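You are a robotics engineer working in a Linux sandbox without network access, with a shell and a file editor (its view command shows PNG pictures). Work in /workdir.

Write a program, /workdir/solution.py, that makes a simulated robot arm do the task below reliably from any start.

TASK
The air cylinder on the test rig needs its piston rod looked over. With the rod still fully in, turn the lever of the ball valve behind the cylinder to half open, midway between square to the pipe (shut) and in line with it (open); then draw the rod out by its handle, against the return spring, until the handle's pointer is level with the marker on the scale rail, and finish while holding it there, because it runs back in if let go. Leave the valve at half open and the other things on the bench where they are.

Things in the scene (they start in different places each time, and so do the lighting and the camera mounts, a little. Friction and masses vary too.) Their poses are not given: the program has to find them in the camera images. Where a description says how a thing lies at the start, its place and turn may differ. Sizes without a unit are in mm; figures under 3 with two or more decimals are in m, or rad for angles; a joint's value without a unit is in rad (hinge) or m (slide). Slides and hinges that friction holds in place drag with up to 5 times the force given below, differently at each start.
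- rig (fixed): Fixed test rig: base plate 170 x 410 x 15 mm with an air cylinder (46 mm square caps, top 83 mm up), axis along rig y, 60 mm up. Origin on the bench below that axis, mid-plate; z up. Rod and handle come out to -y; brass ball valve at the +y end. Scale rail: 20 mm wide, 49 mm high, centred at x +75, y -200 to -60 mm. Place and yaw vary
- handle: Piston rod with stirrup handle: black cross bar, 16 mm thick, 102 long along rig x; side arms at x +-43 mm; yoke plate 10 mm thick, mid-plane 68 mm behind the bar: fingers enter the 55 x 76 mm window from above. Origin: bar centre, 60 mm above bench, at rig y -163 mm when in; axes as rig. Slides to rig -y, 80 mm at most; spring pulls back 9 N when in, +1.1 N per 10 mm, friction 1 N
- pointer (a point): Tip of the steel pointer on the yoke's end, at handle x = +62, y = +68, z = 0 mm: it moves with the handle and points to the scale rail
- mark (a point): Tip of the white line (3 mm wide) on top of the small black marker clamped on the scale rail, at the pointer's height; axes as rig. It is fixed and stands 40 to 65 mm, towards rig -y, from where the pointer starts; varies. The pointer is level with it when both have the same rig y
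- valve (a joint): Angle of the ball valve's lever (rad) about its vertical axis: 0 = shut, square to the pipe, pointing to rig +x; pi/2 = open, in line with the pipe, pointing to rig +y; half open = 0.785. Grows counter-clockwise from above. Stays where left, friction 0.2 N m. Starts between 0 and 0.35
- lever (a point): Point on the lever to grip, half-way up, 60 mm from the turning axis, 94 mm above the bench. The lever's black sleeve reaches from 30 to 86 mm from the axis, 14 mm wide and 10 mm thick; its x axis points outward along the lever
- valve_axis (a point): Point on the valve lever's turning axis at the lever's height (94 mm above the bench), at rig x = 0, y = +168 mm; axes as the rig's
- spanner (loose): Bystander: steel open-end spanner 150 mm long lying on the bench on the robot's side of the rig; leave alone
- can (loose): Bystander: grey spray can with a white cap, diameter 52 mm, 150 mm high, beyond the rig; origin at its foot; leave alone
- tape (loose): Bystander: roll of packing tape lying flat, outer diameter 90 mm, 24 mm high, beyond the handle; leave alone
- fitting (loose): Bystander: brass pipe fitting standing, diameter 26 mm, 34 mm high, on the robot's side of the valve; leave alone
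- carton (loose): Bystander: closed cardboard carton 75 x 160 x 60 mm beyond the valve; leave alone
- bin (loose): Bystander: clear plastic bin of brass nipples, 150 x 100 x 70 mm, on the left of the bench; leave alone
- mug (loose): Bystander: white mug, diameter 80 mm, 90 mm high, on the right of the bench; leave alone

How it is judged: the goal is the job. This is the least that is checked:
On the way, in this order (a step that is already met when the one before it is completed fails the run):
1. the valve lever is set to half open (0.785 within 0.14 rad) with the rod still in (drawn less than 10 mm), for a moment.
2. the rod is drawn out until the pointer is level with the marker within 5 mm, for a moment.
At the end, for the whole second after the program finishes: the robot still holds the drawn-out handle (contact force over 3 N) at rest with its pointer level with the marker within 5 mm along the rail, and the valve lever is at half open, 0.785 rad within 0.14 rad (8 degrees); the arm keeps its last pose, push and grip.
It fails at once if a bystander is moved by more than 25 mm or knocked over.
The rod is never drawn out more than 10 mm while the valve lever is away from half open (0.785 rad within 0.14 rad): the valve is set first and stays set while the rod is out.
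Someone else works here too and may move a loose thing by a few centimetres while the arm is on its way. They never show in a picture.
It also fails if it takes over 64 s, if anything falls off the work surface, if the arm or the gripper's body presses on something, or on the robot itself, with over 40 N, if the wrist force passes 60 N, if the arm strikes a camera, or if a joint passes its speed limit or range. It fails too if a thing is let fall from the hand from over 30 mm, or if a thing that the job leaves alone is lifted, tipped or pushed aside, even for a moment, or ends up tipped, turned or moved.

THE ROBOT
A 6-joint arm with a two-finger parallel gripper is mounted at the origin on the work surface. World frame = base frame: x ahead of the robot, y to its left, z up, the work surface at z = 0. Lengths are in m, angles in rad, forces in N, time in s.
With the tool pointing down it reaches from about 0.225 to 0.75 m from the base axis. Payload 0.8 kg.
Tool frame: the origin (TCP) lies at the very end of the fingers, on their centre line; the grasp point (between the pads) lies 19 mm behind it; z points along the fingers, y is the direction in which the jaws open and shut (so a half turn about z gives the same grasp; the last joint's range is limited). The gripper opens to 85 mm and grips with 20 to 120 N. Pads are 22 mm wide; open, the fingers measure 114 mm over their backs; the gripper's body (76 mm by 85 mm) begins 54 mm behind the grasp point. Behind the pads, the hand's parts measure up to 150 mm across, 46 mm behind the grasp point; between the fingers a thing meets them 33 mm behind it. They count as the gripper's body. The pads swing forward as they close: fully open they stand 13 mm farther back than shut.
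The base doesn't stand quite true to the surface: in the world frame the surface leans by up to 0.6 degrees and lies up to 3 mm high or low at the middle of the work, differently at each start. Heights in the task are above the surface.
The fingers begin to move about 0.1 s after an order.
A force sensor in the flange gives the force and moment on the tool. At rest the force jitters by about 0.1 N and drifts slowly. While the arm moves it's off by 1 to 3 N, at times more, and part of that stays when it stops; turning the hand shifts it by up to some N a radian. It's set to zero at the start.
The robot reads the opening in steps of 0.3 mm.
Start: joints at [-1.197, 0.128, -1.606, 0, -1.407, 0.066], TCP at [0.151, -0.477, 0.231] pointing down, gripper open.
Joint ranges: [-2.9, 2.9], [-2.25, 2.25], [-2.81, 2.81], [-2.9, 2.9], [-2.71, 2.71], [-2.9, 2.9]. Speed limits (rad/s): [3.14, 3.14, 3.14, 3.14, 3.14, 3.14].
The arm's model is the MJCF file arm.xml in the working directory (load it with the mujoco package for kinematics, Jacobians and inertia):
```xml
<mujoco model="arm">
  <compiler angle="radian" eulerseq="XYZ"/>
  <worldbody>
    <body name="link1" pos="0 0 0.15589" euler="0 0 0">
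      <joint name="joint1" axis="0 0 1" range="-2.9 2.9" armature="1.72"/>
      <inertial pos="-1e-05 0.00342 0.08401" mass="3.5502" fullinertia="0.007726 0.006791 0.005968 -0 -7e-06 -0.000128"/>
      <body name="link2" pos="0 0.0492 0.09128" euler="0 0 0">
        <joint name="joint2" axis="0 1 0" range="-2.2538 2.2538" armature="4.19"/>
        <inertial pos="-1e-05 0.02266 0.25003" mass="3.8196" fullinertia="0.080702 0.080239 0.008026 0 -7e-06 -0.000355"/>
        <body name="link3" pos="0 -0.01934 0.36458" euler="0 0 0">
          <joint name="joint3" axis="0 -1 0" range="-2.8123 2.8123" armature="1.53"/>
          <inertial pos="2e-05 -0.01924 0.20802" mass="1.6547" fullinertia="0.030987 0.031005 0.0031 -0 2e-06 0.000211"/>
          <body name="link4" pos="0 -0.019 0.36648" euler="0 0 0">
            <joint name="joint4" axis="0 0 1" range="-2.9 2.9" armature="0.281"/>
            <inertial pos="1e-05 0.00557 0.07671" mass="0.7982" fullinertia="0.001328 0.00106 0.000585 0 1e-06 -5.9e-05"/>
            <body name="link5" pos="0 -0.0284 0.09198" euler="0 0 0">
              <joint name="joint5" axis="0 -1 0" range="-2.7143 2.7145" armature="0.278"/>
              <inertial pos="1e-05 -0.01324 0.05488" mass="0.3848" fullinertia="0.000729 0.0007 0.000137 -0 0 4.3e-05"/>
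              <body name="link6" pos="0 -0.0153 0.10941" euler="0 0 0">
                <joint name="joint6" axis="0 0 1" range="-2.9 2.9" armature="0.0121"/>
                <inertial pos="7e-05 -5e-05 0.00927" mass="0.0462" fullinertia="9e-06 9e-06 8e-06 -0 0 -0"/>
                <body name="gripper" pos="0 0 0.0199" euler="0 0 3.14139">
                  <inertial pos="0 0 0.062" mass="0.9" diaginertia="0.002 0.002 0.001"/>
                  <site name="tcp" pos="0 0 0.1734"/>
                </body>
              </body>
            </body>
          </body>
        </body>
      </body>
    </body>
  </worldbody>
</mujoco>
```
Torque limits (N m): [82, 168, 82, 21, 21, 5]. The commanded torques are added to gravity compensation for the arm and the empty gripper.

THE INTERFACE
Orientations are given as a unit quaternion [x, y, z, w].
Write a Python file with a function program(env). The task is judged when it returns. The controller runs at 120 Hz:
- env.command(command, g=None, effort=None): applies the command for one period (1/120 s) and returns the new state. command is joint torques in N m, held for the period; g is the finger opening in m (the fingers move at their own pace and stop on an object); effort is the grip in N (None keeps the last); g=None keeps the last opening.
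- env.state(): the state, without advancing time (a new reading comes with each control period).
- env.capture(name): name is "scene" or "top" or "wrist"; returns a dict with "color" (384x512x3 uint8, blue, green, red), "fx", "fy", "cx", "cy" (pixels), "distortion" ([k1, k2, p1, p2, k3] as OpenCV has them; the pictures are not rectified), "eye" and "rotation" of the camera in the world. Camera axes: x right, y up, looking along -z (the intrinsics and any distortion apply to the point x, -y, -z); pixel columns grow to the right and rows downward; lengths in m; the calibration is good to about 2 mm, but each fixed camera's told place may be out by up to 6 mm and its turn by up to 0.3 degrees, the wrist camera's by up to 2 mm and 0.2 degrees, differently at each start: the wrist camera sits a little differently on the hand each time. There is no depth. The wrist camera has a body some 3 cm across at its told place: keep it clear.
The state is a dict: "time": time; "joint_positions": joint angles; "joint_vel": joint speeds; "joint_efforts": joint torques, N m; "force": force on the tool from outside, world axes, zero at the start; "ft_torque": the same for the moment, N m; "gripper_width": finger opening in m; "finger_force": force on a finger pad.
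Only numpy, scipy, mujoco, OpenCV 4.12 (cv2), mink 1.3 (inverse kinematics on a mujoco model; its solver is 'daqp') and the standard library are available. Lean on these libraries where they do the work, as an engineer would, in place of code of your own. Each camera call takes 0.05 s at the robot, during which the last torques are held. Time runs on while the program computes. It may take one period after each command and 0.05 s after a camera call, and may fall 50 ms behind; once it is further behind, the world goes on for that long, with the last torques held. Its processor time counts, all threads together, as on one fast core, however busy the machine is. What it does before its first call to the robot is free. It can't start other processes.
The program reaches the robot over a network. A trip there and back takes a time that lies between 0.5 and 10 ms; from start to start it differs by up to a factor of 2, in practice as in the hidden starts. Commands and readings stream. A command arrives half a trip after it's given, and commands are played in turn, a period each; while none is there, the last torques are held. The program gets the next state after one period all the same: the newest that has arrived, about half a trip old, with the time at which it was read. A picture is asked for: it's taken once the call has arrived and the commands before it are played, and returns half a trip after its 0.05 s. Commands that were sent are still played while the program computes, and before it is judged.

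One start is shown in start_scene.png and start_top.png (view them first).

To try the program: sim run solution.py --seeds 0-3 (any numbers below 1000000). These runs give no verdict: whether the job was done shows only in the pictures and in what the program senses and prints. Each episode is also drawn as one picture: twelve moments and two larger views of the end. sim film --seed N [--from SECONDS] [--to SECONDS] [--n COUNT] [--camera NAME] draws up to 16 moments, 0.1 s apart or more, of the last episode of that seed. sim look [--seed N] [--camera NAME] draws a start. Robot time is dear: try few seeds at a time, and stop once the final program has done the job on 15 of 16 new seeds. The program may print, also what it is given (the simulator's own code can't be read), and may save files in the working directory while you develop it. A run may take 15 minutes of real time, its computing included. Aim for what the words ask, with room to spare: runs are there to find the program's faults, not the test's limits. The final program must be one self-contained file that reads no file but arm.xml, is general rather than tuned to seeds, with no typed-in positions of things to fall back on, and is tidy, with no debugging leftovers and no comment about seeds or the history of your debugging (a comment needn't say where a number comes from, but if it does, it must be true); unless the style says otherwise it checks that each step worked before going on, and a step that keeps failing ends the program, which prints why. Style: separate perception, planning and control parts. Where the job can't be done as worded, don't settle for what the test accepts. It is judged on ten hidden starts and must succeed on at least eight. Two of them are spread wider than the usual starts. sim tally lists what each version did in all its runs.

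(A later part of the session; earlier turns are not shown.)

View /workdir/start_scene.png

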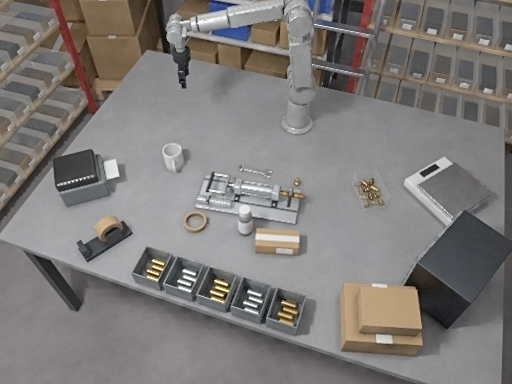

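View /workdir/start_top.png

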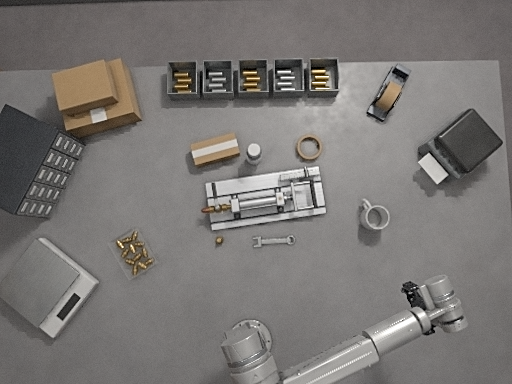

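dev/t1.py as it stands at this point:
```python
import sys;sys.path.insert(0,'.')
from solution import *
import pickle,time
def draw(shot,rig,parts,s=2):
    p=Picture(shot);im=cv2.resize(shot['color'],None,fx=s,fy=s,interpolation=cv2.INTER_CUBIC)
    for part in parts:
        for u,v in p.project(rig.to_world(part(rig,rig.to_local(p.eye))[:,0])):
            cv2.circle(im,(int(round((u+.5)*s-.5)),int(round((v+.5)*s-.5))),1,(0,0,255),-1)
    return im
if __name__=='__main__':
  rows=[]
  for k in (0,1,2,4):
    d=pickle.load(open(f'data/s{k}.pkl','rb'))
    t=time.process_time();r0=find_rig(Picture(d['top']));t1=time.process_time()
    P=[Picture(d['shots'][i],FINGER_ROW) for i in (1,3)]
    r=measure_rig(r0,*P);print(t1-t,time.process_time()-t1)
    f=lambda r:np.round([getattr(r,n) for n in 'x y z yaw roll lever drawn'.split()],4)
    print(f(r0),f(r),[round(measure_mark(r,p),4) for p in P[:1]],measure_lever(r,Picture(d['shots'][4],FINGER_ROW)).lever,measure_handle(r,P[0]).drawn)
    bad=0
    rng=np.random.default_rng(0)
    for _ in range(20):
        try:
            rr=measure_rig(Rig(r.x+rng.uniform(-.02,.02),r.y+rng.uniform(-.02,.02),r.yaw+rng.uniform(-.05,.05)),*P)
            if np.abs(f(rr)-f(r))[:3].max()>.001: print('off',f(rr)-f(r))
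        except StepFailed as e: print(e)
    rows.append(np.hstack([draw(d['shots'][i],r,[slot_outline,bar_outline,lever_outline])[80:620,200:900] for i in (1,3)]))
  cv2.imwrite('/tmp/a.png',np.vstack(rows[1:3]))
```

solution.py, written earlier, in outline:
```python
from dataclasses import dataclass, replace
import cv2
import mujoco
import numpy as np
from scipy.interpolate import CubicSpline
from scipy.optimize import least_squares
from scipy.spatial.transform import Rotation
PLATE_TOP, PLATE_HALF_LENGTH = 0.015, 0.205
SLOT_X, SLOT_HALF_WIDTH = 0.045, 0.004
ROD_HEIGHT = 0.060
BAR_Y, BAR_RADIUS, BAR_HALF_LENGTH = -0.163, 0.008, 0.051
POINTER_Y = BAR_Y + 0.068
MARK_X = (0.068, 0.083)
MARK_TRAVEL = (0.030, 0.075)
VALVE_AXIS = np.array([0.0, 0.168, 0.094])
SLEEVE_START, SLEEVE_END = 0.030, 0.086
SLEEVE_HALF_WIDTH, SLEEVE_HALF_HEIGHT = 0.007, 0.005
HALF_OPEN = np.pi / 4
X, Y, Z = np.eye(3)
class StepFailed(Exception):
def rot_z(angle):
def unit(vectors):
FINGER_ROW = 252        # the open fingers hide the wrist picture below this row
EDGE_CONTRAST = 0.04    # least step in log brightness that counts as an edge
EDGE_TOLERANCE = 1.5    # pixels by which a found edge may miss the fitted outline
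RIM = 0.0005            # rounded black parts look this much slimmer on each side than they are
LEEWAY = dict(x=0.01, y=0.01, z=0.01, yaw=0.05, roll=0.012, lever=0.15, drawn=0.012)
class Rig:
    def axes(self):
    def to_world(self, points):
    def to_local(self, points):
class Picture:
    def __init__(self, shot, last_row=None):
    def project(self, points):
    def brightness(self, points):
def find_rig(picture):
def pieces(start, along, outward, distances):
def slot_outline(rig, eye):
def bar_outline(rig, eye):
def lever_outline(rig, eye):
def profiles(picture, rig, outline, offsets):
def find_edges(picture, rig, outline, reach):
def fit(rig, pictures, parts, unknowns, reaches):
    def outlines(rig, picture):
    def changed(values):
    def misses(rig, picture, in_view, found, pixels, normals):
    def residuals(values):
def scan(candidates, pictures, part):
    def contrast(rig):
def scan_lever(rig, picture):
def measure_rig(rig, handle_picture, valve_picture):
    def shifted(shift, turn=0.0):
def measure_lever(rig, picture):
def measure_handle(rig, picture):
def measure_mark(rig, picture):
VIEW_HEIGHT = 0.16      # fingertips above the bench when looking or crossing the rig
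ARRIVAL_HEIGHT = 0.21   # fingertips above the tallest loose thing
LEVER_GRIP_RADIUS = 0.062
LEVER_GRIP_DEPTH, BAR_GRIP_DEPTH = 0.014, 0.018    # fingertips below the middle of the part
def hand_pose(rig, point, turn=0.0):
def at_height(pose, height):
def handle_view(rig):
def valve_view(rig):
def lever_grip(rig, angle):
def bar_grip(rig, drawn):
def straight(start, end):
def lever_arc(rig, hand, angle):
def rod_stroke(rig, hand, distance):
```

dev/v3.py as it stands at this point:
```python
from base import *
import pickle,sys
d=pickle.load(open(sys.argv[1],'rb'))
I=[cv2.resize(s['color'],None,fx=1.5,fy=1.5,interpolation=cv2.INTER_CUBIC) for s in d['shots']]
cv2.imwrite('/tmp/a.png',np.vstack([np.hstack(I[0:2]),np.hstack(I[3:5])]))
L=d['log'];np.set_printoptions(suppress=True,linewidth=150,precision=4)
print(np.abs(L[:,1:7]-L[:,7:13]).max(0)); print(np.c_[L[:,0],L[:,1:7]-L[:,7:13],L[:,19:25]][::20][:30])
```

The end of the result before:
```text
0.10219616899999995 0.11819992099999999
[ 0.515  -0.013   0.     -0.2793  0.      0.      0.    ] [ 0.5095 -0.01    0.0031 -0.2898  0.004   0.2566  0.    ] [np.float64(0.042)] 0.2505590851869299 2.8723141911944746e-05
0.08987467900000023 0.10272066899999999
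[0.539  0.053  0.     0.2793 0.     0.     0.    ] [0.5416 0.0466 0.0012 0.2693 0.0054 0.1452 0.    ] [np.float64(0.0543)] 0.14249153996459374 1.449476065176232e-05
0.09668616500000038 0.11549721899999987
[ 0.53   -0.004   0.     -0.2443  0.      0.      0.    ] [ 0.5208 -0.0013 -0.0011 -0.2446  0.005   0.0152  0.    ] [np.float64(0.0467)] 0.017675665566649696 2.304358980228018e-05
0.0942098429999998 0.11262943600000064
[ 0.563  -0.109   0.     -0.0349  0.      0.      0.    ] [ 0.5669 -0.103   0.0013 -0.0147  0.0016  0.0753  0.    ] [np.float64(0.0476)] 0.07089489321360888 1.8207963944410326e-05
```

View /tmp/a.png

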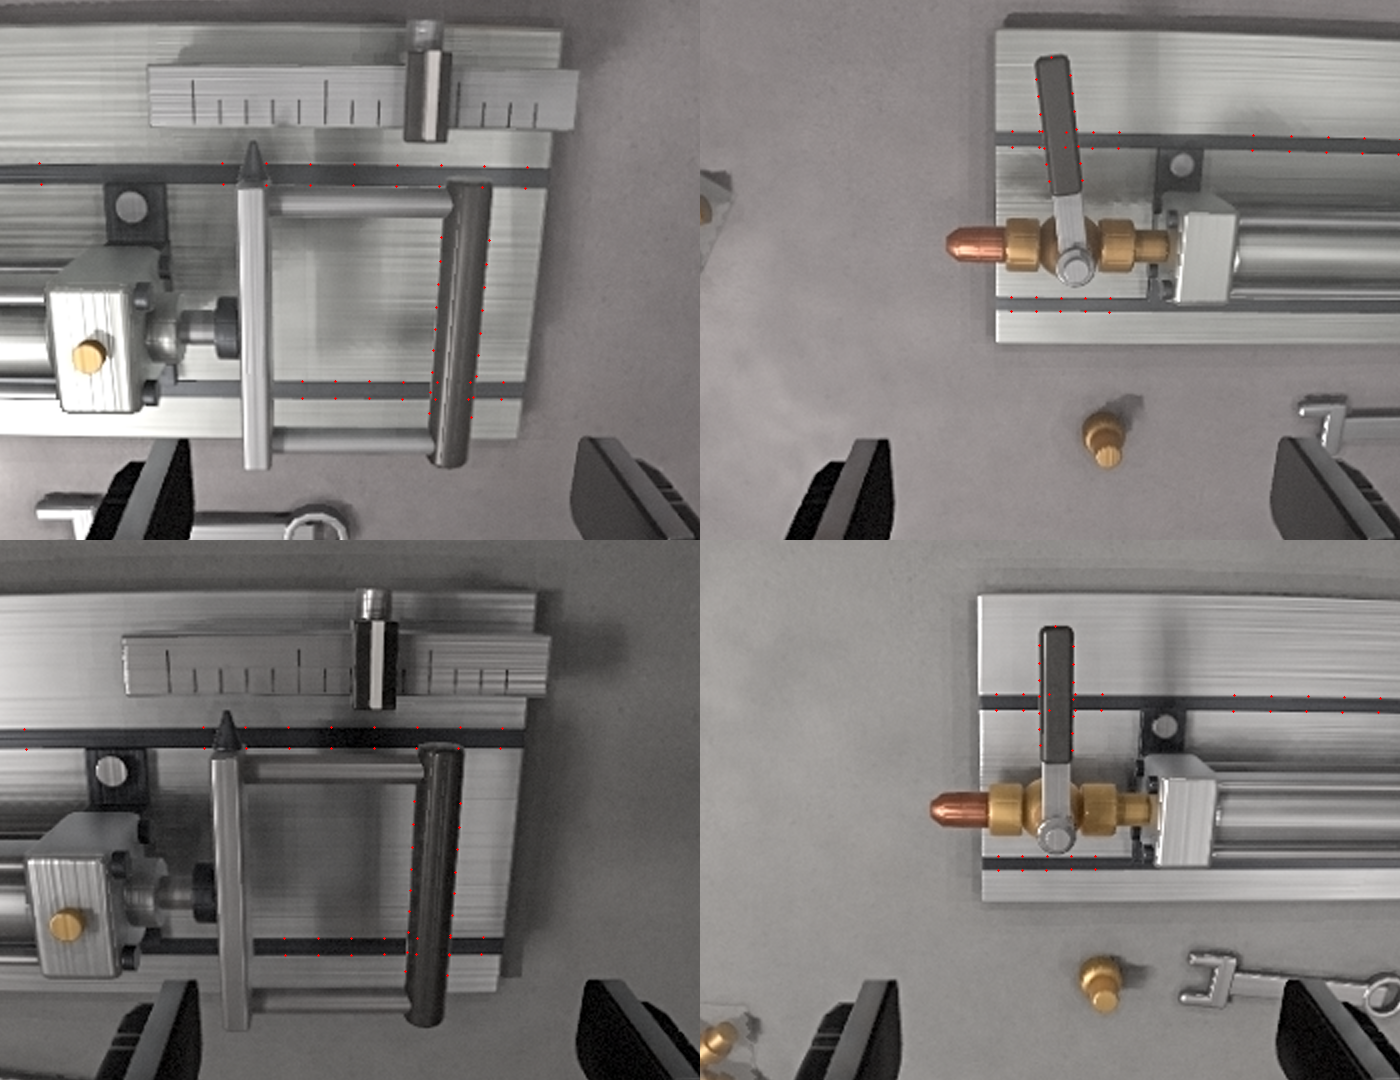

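```bash
cd /workdir; cat solution.py dev/tail.py > dev/rec.py; sim run dev/rec.py --seeds 1,2
```

```text
seed 1: ran (23.2 s, 0.25 s of it while the program computed)
  peaks (forces smoothed over 0.04 s; joint_speed as a share of its limit): {'wrist_N': 15.9, 'joint_speed': 0.54}
  printed:
    lever at 0.147 rad, marker 54.0 mm out
    lever set to 0.802 rad
    data/r_3570097.pkl
seed 2: ran (23.08 s, 0.22 s of it while the program computed)
  peaks (forces smoothed over 0.04 s; joint_speed as a share of its limit): {'wrist_N': 17.48, 'joint_speed': 0.57}
  printed:
    lever at 0.020 rad, marker 46.6 mm out
    lever set to 0.796 rad
    data/r_3531983.pkl
seed 1 drawn, picture: /workdir/pics/film_13_1.png
seed 2 drawn, picture: /workdir/pics/film_13_2.png
2 run
```

```bash
cd /workdir; cat > dev/t4.py <<'E'
import sys;sys.path.insert(0,'.');sys.path.insert(0,'dev')
from solution import *
from t1 import draw
import pickle
np.set_printoptions(suppress=True,linewidth=200,precision=1)
K=Kinematics();rows=[]
for f in sys.argv[1:]:
    d=pickle.load(open(f,'rb'));r=Rig(**d['rig']);L=d['log']
    for l in L[::24]:
        if l[20]>1 or abs(l[21])>0 and l[19]<.03:
            a,b=K.pose(l[1:7]),K.pose(l[7:13])
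            print('%.1f'%l[0],'pos',r.to_local(b[:3])*1000,'err',(a-b)[:3]@r.axes*1000,'%.3f'%(a-b)[3],'F',l[13:16]@r.axes,'Mz %.2f w %.1f ff %.0f push %.1f'%(l[18],l[19]*1000,l[20],l[21]))
    rows.append(np.hstack([draw(d['shots'][-2],r,[lever_outline],1.5),draw(d['shots'][-1],replace(r,drawn=d['travel']),[bar_outline],1.5)]))
cv2.imwrite('/tmp/a.png',np.vstack(rows))
E
python dev/t4.py data/r_3570097.pkl data/r_3531983.pkl
```

View /tmp/a.png

View /workdir/pics/film_13_1.png

```text
7.6 pos [ 61.6 176.5  80.2] err [-0.3  0.6 -0.2] -0.000 F [5.8 2.2 0.3] Mz 0.20 w 15.5 ff 3 push 0.0
7.8 pos [ 61.7 176.   80.4] err [-0.4  1.1 -0.4] -0.007 F [3.2 7.8 4.8] Mz 0.31 w 12.2 ff 71 push 0.0
8.0 pos [ 61.7 176.   80.4] err [-0.4  1.1 -0.4] -0.007 F [3.  7.8 5. ] Mz 0.30 w 12.2 ff 71 push 0.0
8.2 pos [ 61.7 176.   80.4] err [-0.4  1.1 -0.4] -0.007 F [2.8 7.8 4.9] Mz 0.30 w 12.2 ff 71 push 0.0
8.4 pos [ 61.7 176.   80.4] err [-0.4  1.1 -0.4] -0.007 F [3.1 7.2 5. ] Mz 0.30 w 12.2 ff 71 push 0.6
8.6 pos [ 61.7 176.1  80.4] err [-0.5  1.6 -0.4] -0.002 F [3.5 3.3 5.1] Mz 0.15 w 12.2 ff 71 push 2.5
8.8 pos [ 61.3 178.2  80.4] err [-0.4  1.4 -0.4] -0.004 F [3.  2.1 4.1] Mz 0.23 w 12.2 ff 71 push 4.9
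9.0 pos [ 60.4 182.2  80.4] err [-0.3  1.1 -0.4] -0.009 F [3.2 0.5 1.9] Mz 0.31 w 12.2 ff 71 push 6.9
9.2 pos [ 58.6 187.5  80.4] err [-0.   0.8 -0.4] -0.013 F [5.1 0.4 2.2] Mz 0.40 w 12.2 ff 71 push 8.5
9.4 pos [ 56.  193.4  80.4] err [ 0.2  0.6 -0.4] -0.016 F [5.6 0.4 1. ] Mz 0.45 w 12.2 ff 71 push 9.8
9.6 pos [ 52.8 199.1  80.4] err [ 0.5  0.6 -0.4] -0.018 F [5.9 0.3 2.3] Mz 0.50 w 12.2 ff 71 push 10.7
9.8 pos [ 49.3 204.   80.4] err [ 0.7  0.7 -0.4] -0.019 F [ 6.2 -0.   2.6] Mz 0.53 w 12.2 ff 71 push 11.4
10.0 pos [ 46.2 207.6  80.4] err [ 0.8  0.8 -0.4] -0.019 F [7.2 0.5 2. ] Mz 0.54 w 12.2 ff 71 push 11.8
10.2 pos [ 44.1 209.8  80.4] err [ 0.9  0.9 -0.4] -0.019 F [7.7 0.5 2.2] Mz 0.53 w 12.2 ff 71 push 12.1
10.4 pos [ 43.1 210.7  80.4] err [ 0.9  1.  -0.4] -0.018 F [7.1 1.1 2.9] Mz 0.53 w 12.2 ff 71 push 12.2
10.6 pos [ 43.  210.8  80.4] err [ 0.8  1.1 -0.4] -0.016 F [6.8 1.2 3.5] Mz 0.52 w 12.2 ff 71 push 12.5
10.8 pos [ 43.  210.8  80.4] err [ 0.8  1.1 -0.4] -0.016 F [6.6 0.8 3.6] Mz 0.53 w 12.2 ff 71 push 12.7
11.0 pos [ 43.  210.8  80.4] err [ 0.8  1.1 -0.4] -0.016 F [6.7 0.6 3.5] Mz 0.55 w 12.2 ff 71 push 13.0
11.2 pos [ 43.  210.8  80.4] err [ 0.8  1.1 -0.4] -0.016 F [6.9 0.5 3.8] Mz 0.55 w 12.2 ff 71 push 13.3
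11.4 pos [ 43.  210.8  80.4] err [ 0.8  1.1 -0.4] -0.016 F [7.  0.3 3.5] Mz 0.56 w 12.2 ff 71 push 10.3
11.6 pos [ 43.1 210.7  80.4] err [ 0.8  1.1 -0.4] -0.017 F [2.2 5.1 4.1] Mz 0.48 w 12.2 ff 71 push 3.4
11.8 pos [ 43.1 210.7  80.4] err [ 0.7  1.2 -0.4] -0.017 F [-0.4  7.6  3.5] Mz 0.48 w 12.2 ff 71 push 0.0
17.9 pos [   0.  -165.3   42.5] err [-0.   2.3 -0.5] -0.001 F [4.6 8.7 6.9] Mz 0.20 w 14.1 ff 73 push 0.0
18.1 pos [   0.  -165.3   42.5] err [-0.   2.3 -0.5] -0.001 F [4.6 4.3 3.2] Mz 0.20 w 14.1 ff 73 push 0.0
18.3 pos [   0.  -165.3   42.5] err [-0.   2.3 -0.5] -0.001 F [4.6 4.3 3. ] Mz 0.19 w 14.1 ff 73 push 0.0
18.5 pos [   0.  -165.3   42.5] err [-0.   2.3 -0.5] -0.001 F [4.1 4.2 3.2] Mz 0.19 w 14.1 ff 73 push 0.0
18.7 pos [   0.  -165.3   42.5] err [-0.   2.2 -0.5] -0.001 F [4.2 4.4 3. ] Mz 0.18 w 14.1 ff 73 push -1.7
18.9 pos [   0.  -165.2   42.5] err [-0.   1.4 -0.5] -0.001 F [3.6 2.6 1.5] Mz 0.17 w 14.1 ff 73 push -4.4
19.1 pos [   0.  -165.2   42.5] err [-0.  -1.1 -0.5] -0.001 F [2.8 7.1 3.6] Mz 0.17 w 14.1 ff 73 push -4.8
19.3 pos [  -0.  -165.4   42.5] err [ 0.  -5.3 -0.5] -0.001 F [ 1.9 17.4  6.3] Mz 0.15 w 14.1 ff 73 push -0.3
19.5 pos [   0.  -172.8   42.6] err [-0.  -4.1 -0.6] -0.001 F [ 2.5 19.1  4.1] Mz 0.16 w 14.1 ff 73 push 7.4
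19.7 pos [   0.  -183.    42.6] err [-0.  -1.3 -0.6] -0.001 F [ 1.4 21.3  3.5] Mz 0.19 w 14.1 ff 73 push 11.5
19.9 pos [   0.1 -191.9   42.7] err [-0.1 -0.4 -0.7] -0.001 F [ 2.3 21.1  2.2] Mz 0.18 w 14.1 ff 73 push 13.0
20.1 pos [   0.1 -199.9   42.7] err [-0.1 -0.2 -0.7] -0.001 F [ 1.2 22.9  2.7] Mz 0.18 w 14.1 ff 73 push 13.9
20.3 pos [   0.1 -206.8   42.7] err [-0.1 -0.2 -0.7] -0.001 F [ 2.2 22.9  2.3] Mz 0.16 w 14.1 ff 73 push 14.6
20.5 pos [   0.1 -212.    42.7] err [-0.1 -0.1 -0.7] -0.001 F [ 2.8 23.   2.3] Mz 0.18 w 14.1 ff 73 push 15.1
20.7 pos [   0.1 -215.4   42.8] err [-0.1 -0.  -0.8] -0.001 F [ 2.1 22.1  3.2] Mz 0.16 w 14.1 ff 73 push 15.4
20.9 pos [   0.1 -216.7   42.8] err [-0.1 -0.1 -0.8] -0.001 F [ 1.8 22.3  2.5] Mz 0.17 w 14.1 ff 73 push 15.5
21.1 pos [   0.1 -216.8   42.8] err [-0.1 -0.2 -0.8] -0.001 F [ 2.3 22.5  2.5] Mz 0.16 w 14.1 ff 73 push 15.8
21.3 pos [   0.1 -216.8   42.8] err [-0.1 -0.2 -0.8] -0.001 F [ 2.9 22.4  1.8] Mz 0.18 w 14.1 ff 73 push 16.1
21.5 pos [   0.1 -216.8   42.8] err [-0.1 -0.2 -0.8] -0.001 F [ 3.  22.7  1.7] Mz 0.16 w 14.1 ff 73 push 16.4
21.7 pos [   0.1 -216.8   42.8] err [-0.1 -0.2 -0.8] -0.001 F [ 3.4 22.6  1.2] Mz 0.15 w 14.1 ff 73 push 16.6
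7.4 pos [ 62.1 169.   80.3] err [-0.1  0.3 -0.3] 0.000 F [-1.1  1.7  4.1] Mz 0.00 w 12.5 ff 71 push 0.0
7.6 pos [ 62.1 168.9  80.3] err [-0.1  0.3 -0.3] 0.000 F [-1.1  1.9  4. ] Mz -0.01 w 12.5 ff 71 push 0.0
7.8 pos [ 62.1 169.   80.3] err [-0.1  0.3 -0.3] 0.000 F [-1.   2.   4.1] Mz 0.00 w 12.5 ff 71 push 0.0
8.0 pos [ 62.1 168.9  80.3] err [-0.1  0.3 -0.3] 0.000 F [-1.4  1.6  4.1] Mz 0.01 w 12.5 ff 71 push 0.1
8.2 pos [ 62.1 169.   80.3] err [-0.1  0.6 -0.3] 0.004 F [-2.2 -0.   2.6] Mz -0.11 w 12.5 ff 71 push 0.6
8.4 pos [ 62.1 169.1  80.3] err [-0.1  2.  -0.3] 0.019 F [-1.6 -4.5  1.8] Mz -0.43 w 12.5 ff 71 push 2.3
8.6 pos [ 61.9 172.3  80.3] err [-0.2  1.9 -0.3] 0.017 F [-0.6 -7.   0.6] Mz -0.32 w 12.5 ff 71 push 5.3
8.8 pos [ 61.3 177.4  80.3] err [-0.2  1.4 -0.3] 0.011 F [ 0.7 -8.7  1. ] Mz -0.21 w 12.5 ff 71 push 7.9
9.0 pos [ 60.  183.7  80.3] err [-0.3  1.1 -0.3] 0.005 F [ 1.7 -9.4  1.2] Mz -0.12 w 12.5 ff 71 push 10.0
9.2 pos [ 57.7 190.4  80.3] err [-0.2  0.8 -0.3] 0.001 F [  2.9 -10.4   0.5] Mz -0.07 w 12.5 ff 71 push 11.8
9.4 pos [ 54.6 196.8  80.3] err [-0.1  0.7 -0.3] -0.002 F [  4.7 -10.    0.8] Mz 0.00 w 12.5 ff 71 push 13.2
9.6 pos [ 51.2 202.4  80.3] err [-0.   0.6 -0.3] -0.005 F [  4.8 -11.8   1.2] Mz 0.07 w 12.5 ff 71 push 14.4
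9.8 pos [ 48.  206.6  80.2] err [ 0.   0.6 -0.2] -0.006 F [  6.1 -11.5   1.9] Mz 0.11 w 12.5 ff 71 push 15.3
10.0 pos [ 45.5 209.4  80.3] err [ 0.2  0.6 -0.3] -0.008 F [  8.8 -11.3   1.4] Mz 0.18 w 12.5 ff 71 push 16.1
10.2 pos [ 44.1 210.8  80.2] err [ 0.2  0.6 -0.2] -0.008 F [  8.4 -10.4   1.4] Mz 0.18 w 12.5 ff 71 push 16.6
10.4 pos [ 43.7 211.2  80.2] err [ 0.1  0.6 -0.2] -0.007 F [  7.6 -11.2   2.1] Mz 0.18 w 12.5 ff 71 push 17.0
10.6 pos [ 43.7 211.2  80.2] err [ 0.1  0.6 -0.2] -0.006 F [  8.2 -11.6   2.1] Mz 0.20 w 12.5 ff 71 push 17.5
10.8 pos [ 43.7 211.2  80.2] err [ 0.1  0.6 -0.2] -0.006 F [  8.1 -11.8   2.4] Mz 0.22 w 12.5 ff 71 push 18.0
11.0 pos [ 43.6 211.3  80.2] err [ 0.2  0.6 -0.2] -0.007 F [  8.3 -12.5   2.8] Mz 0.23 w 12.5 ff 71 push 18.4
11.2 pos [ 43.6 211.3  80.2] err [ 0.2  0.5 -0.2] -0.007 F [  8.3 -12.7   2.8] Mz 0.24 w 12.5 ff 71 push 18.7
11.4 pos [ 43.7 211.2  80.2] err [ 0.2  0.6 -0.2] -0.008 F [ 4.7 -8.1  2.2] Mz 0.15 w 12.5 ff 71 push 9.6
11.6 pos [ 43.7 211.1  80.2] err [ 0.1  0.7 -0.2] -0.009 F [-1.1 -1.3  1.6] Mz 0.13 w 12.5 ff 71 push 0.0
11.8 pos [ 43.9 211.4  80.2] err [-0.1  0.4 -0.2] -0.004 F [-1.2  2.3  0.5] Mz 0.00 w 25.8 ff 0 push 0.0
17.8 pos [   0.1 -163.3   42.3] err [-0.1  0.3 -0.3] -0.000 F [-0.9  1.9  3.7] Mz -0.01 w 14.1 ff 73 push 0.0
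18.0 pos [   0.1 -163.3   42.3] err [-0.1  0.3 -0.3] -0.000 F [-0.8  1.7  3.8] Mz -0.01 w 14.1 ff 73 push 0.0
18.2 pos [   0.1 -163.3   42.3] err [-0.1  0.3 -0.3] -0.000 F [-0.9  1.5  3.9] Mz 0.01 w 14.1 ff 73 push 0.0
18.4 pos [   0.1 -163.3   42.3] err [-0.1  0.3 -0.3] -0.000 F [-1.1  1.5  3.9] Mz -0.00 w 14.1 ff 73 push 0.0
18.6 pos [   0.1 -163.3   42.3] err [-0.1  0.1 -0.3] -0.000 F [-0.6  1.5  3.9] Mz -0.01 w 14.1 ff 73 push -0.4
18.8 pos [   0.1 -163.4   42.3] err [-0.1 -1.1 -0.3] -0.000 F [-1.5  6.2  4. ] Mz -0.00 w 14.1 ff 73 push 0.2
19.0 pos [   0.1 -163.8   42.3] err [-0.1 -3.5 -0.3] -0.000 F [-1.8 12.5  2.6] Mz -0.01 w 14.1 ff 73 push 3.6
19.2 pos [   0.1 -169.2   42.4] err [-0.1 -2.7 -0.4] 0.000 F [ 0.  13.6  1.6] Mz 0.01 w 14.1 ff 73 push 8.5
19.4 pos [   0.1 -176.8   42.4] err [-0.1 -1.  -0.4] 0.000 F [-0.4 14.1  0.7] Mz 0.02 w 14.1 ff 73 push 11.3
19.6 pos [   0.1 -184.2   42.4] err [-0.1 -0.4 -0.4] 0.000 F [-1.8 14.8  1.6] Mz 0.01 w 14.1 ff 73 push 12.7
19.8 pos [   0.1 -191.2   42.4] err [-0.1 -0.3 -0.4] 0.000 F [-1.  15.9  2. ] Mz 0.01 w 14.1 ff 73 push 13.5
20.0 pos [   0.2 -197.7   42.4] err [-0.2 -0.2 -0.4] 0.000 F [-1.2 16.4  1.9] Mz 0.00 w 14.1 ff 73 push 14.2
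20.2 pos [   0.2 -203.1   42.4] err [-0.2 -0.2 -0.4] 0.000 F [-1.4 17.1  1. ] Mz -0.00 w 14.1 ff 73 push 14.8
20.4 pos [   0.2 -206.8   42.4] err [-0.2 -0.1 -0.4] 0.000 F [-1.1 16.7  1.7] Mz 0.01 w 14.1 ff 73 push 15.2
20.6 pos [   0.2 -208.9   42.4] err [-0.2 -0.1 -0.4] 0.000 F [-0.3 16.7  0.3] Mz 0.02 w 14.1 ff 73 push 15.4
20.8 pos [   0.2 -209.4   42.4] err [-0.2 -0.2 -0.4] 0.000 F [ 0.2 16.7 -0. ] Mz 0.02 w 14.1 ff 73 push 15.7
21.0 pos [   0.2 -209.4   42.4] err [-0.2 -0.2 -0.4] 0.000 F [ 0.8 17.  -0.9] Mz 0.00 w 14.1 ff 72 push 16.0
21.2 pos [   0.2 -209.5   42.4] err [-0.2 -0.1 -0.4] -0.000 F [ 0.5 16.6 -0.4] Mz 0.00 w 14.1 ff 73 push 16.2
21.4 pos [   0.2 -209.6   42.4] err [-0.2 -0.1 -0.4] -0.000 F [ 0.8 17.  -0.9] Mz -0.01 w 14.1 ff 72 push 16.3
21.6 pos [   0.1 -209.6   42.4] err [-0.1 -0.  -0.4] -0.000 F [ 1.  17.  -1.1] Mz -0.00 w 14.1 ff 72 push 16.4
```

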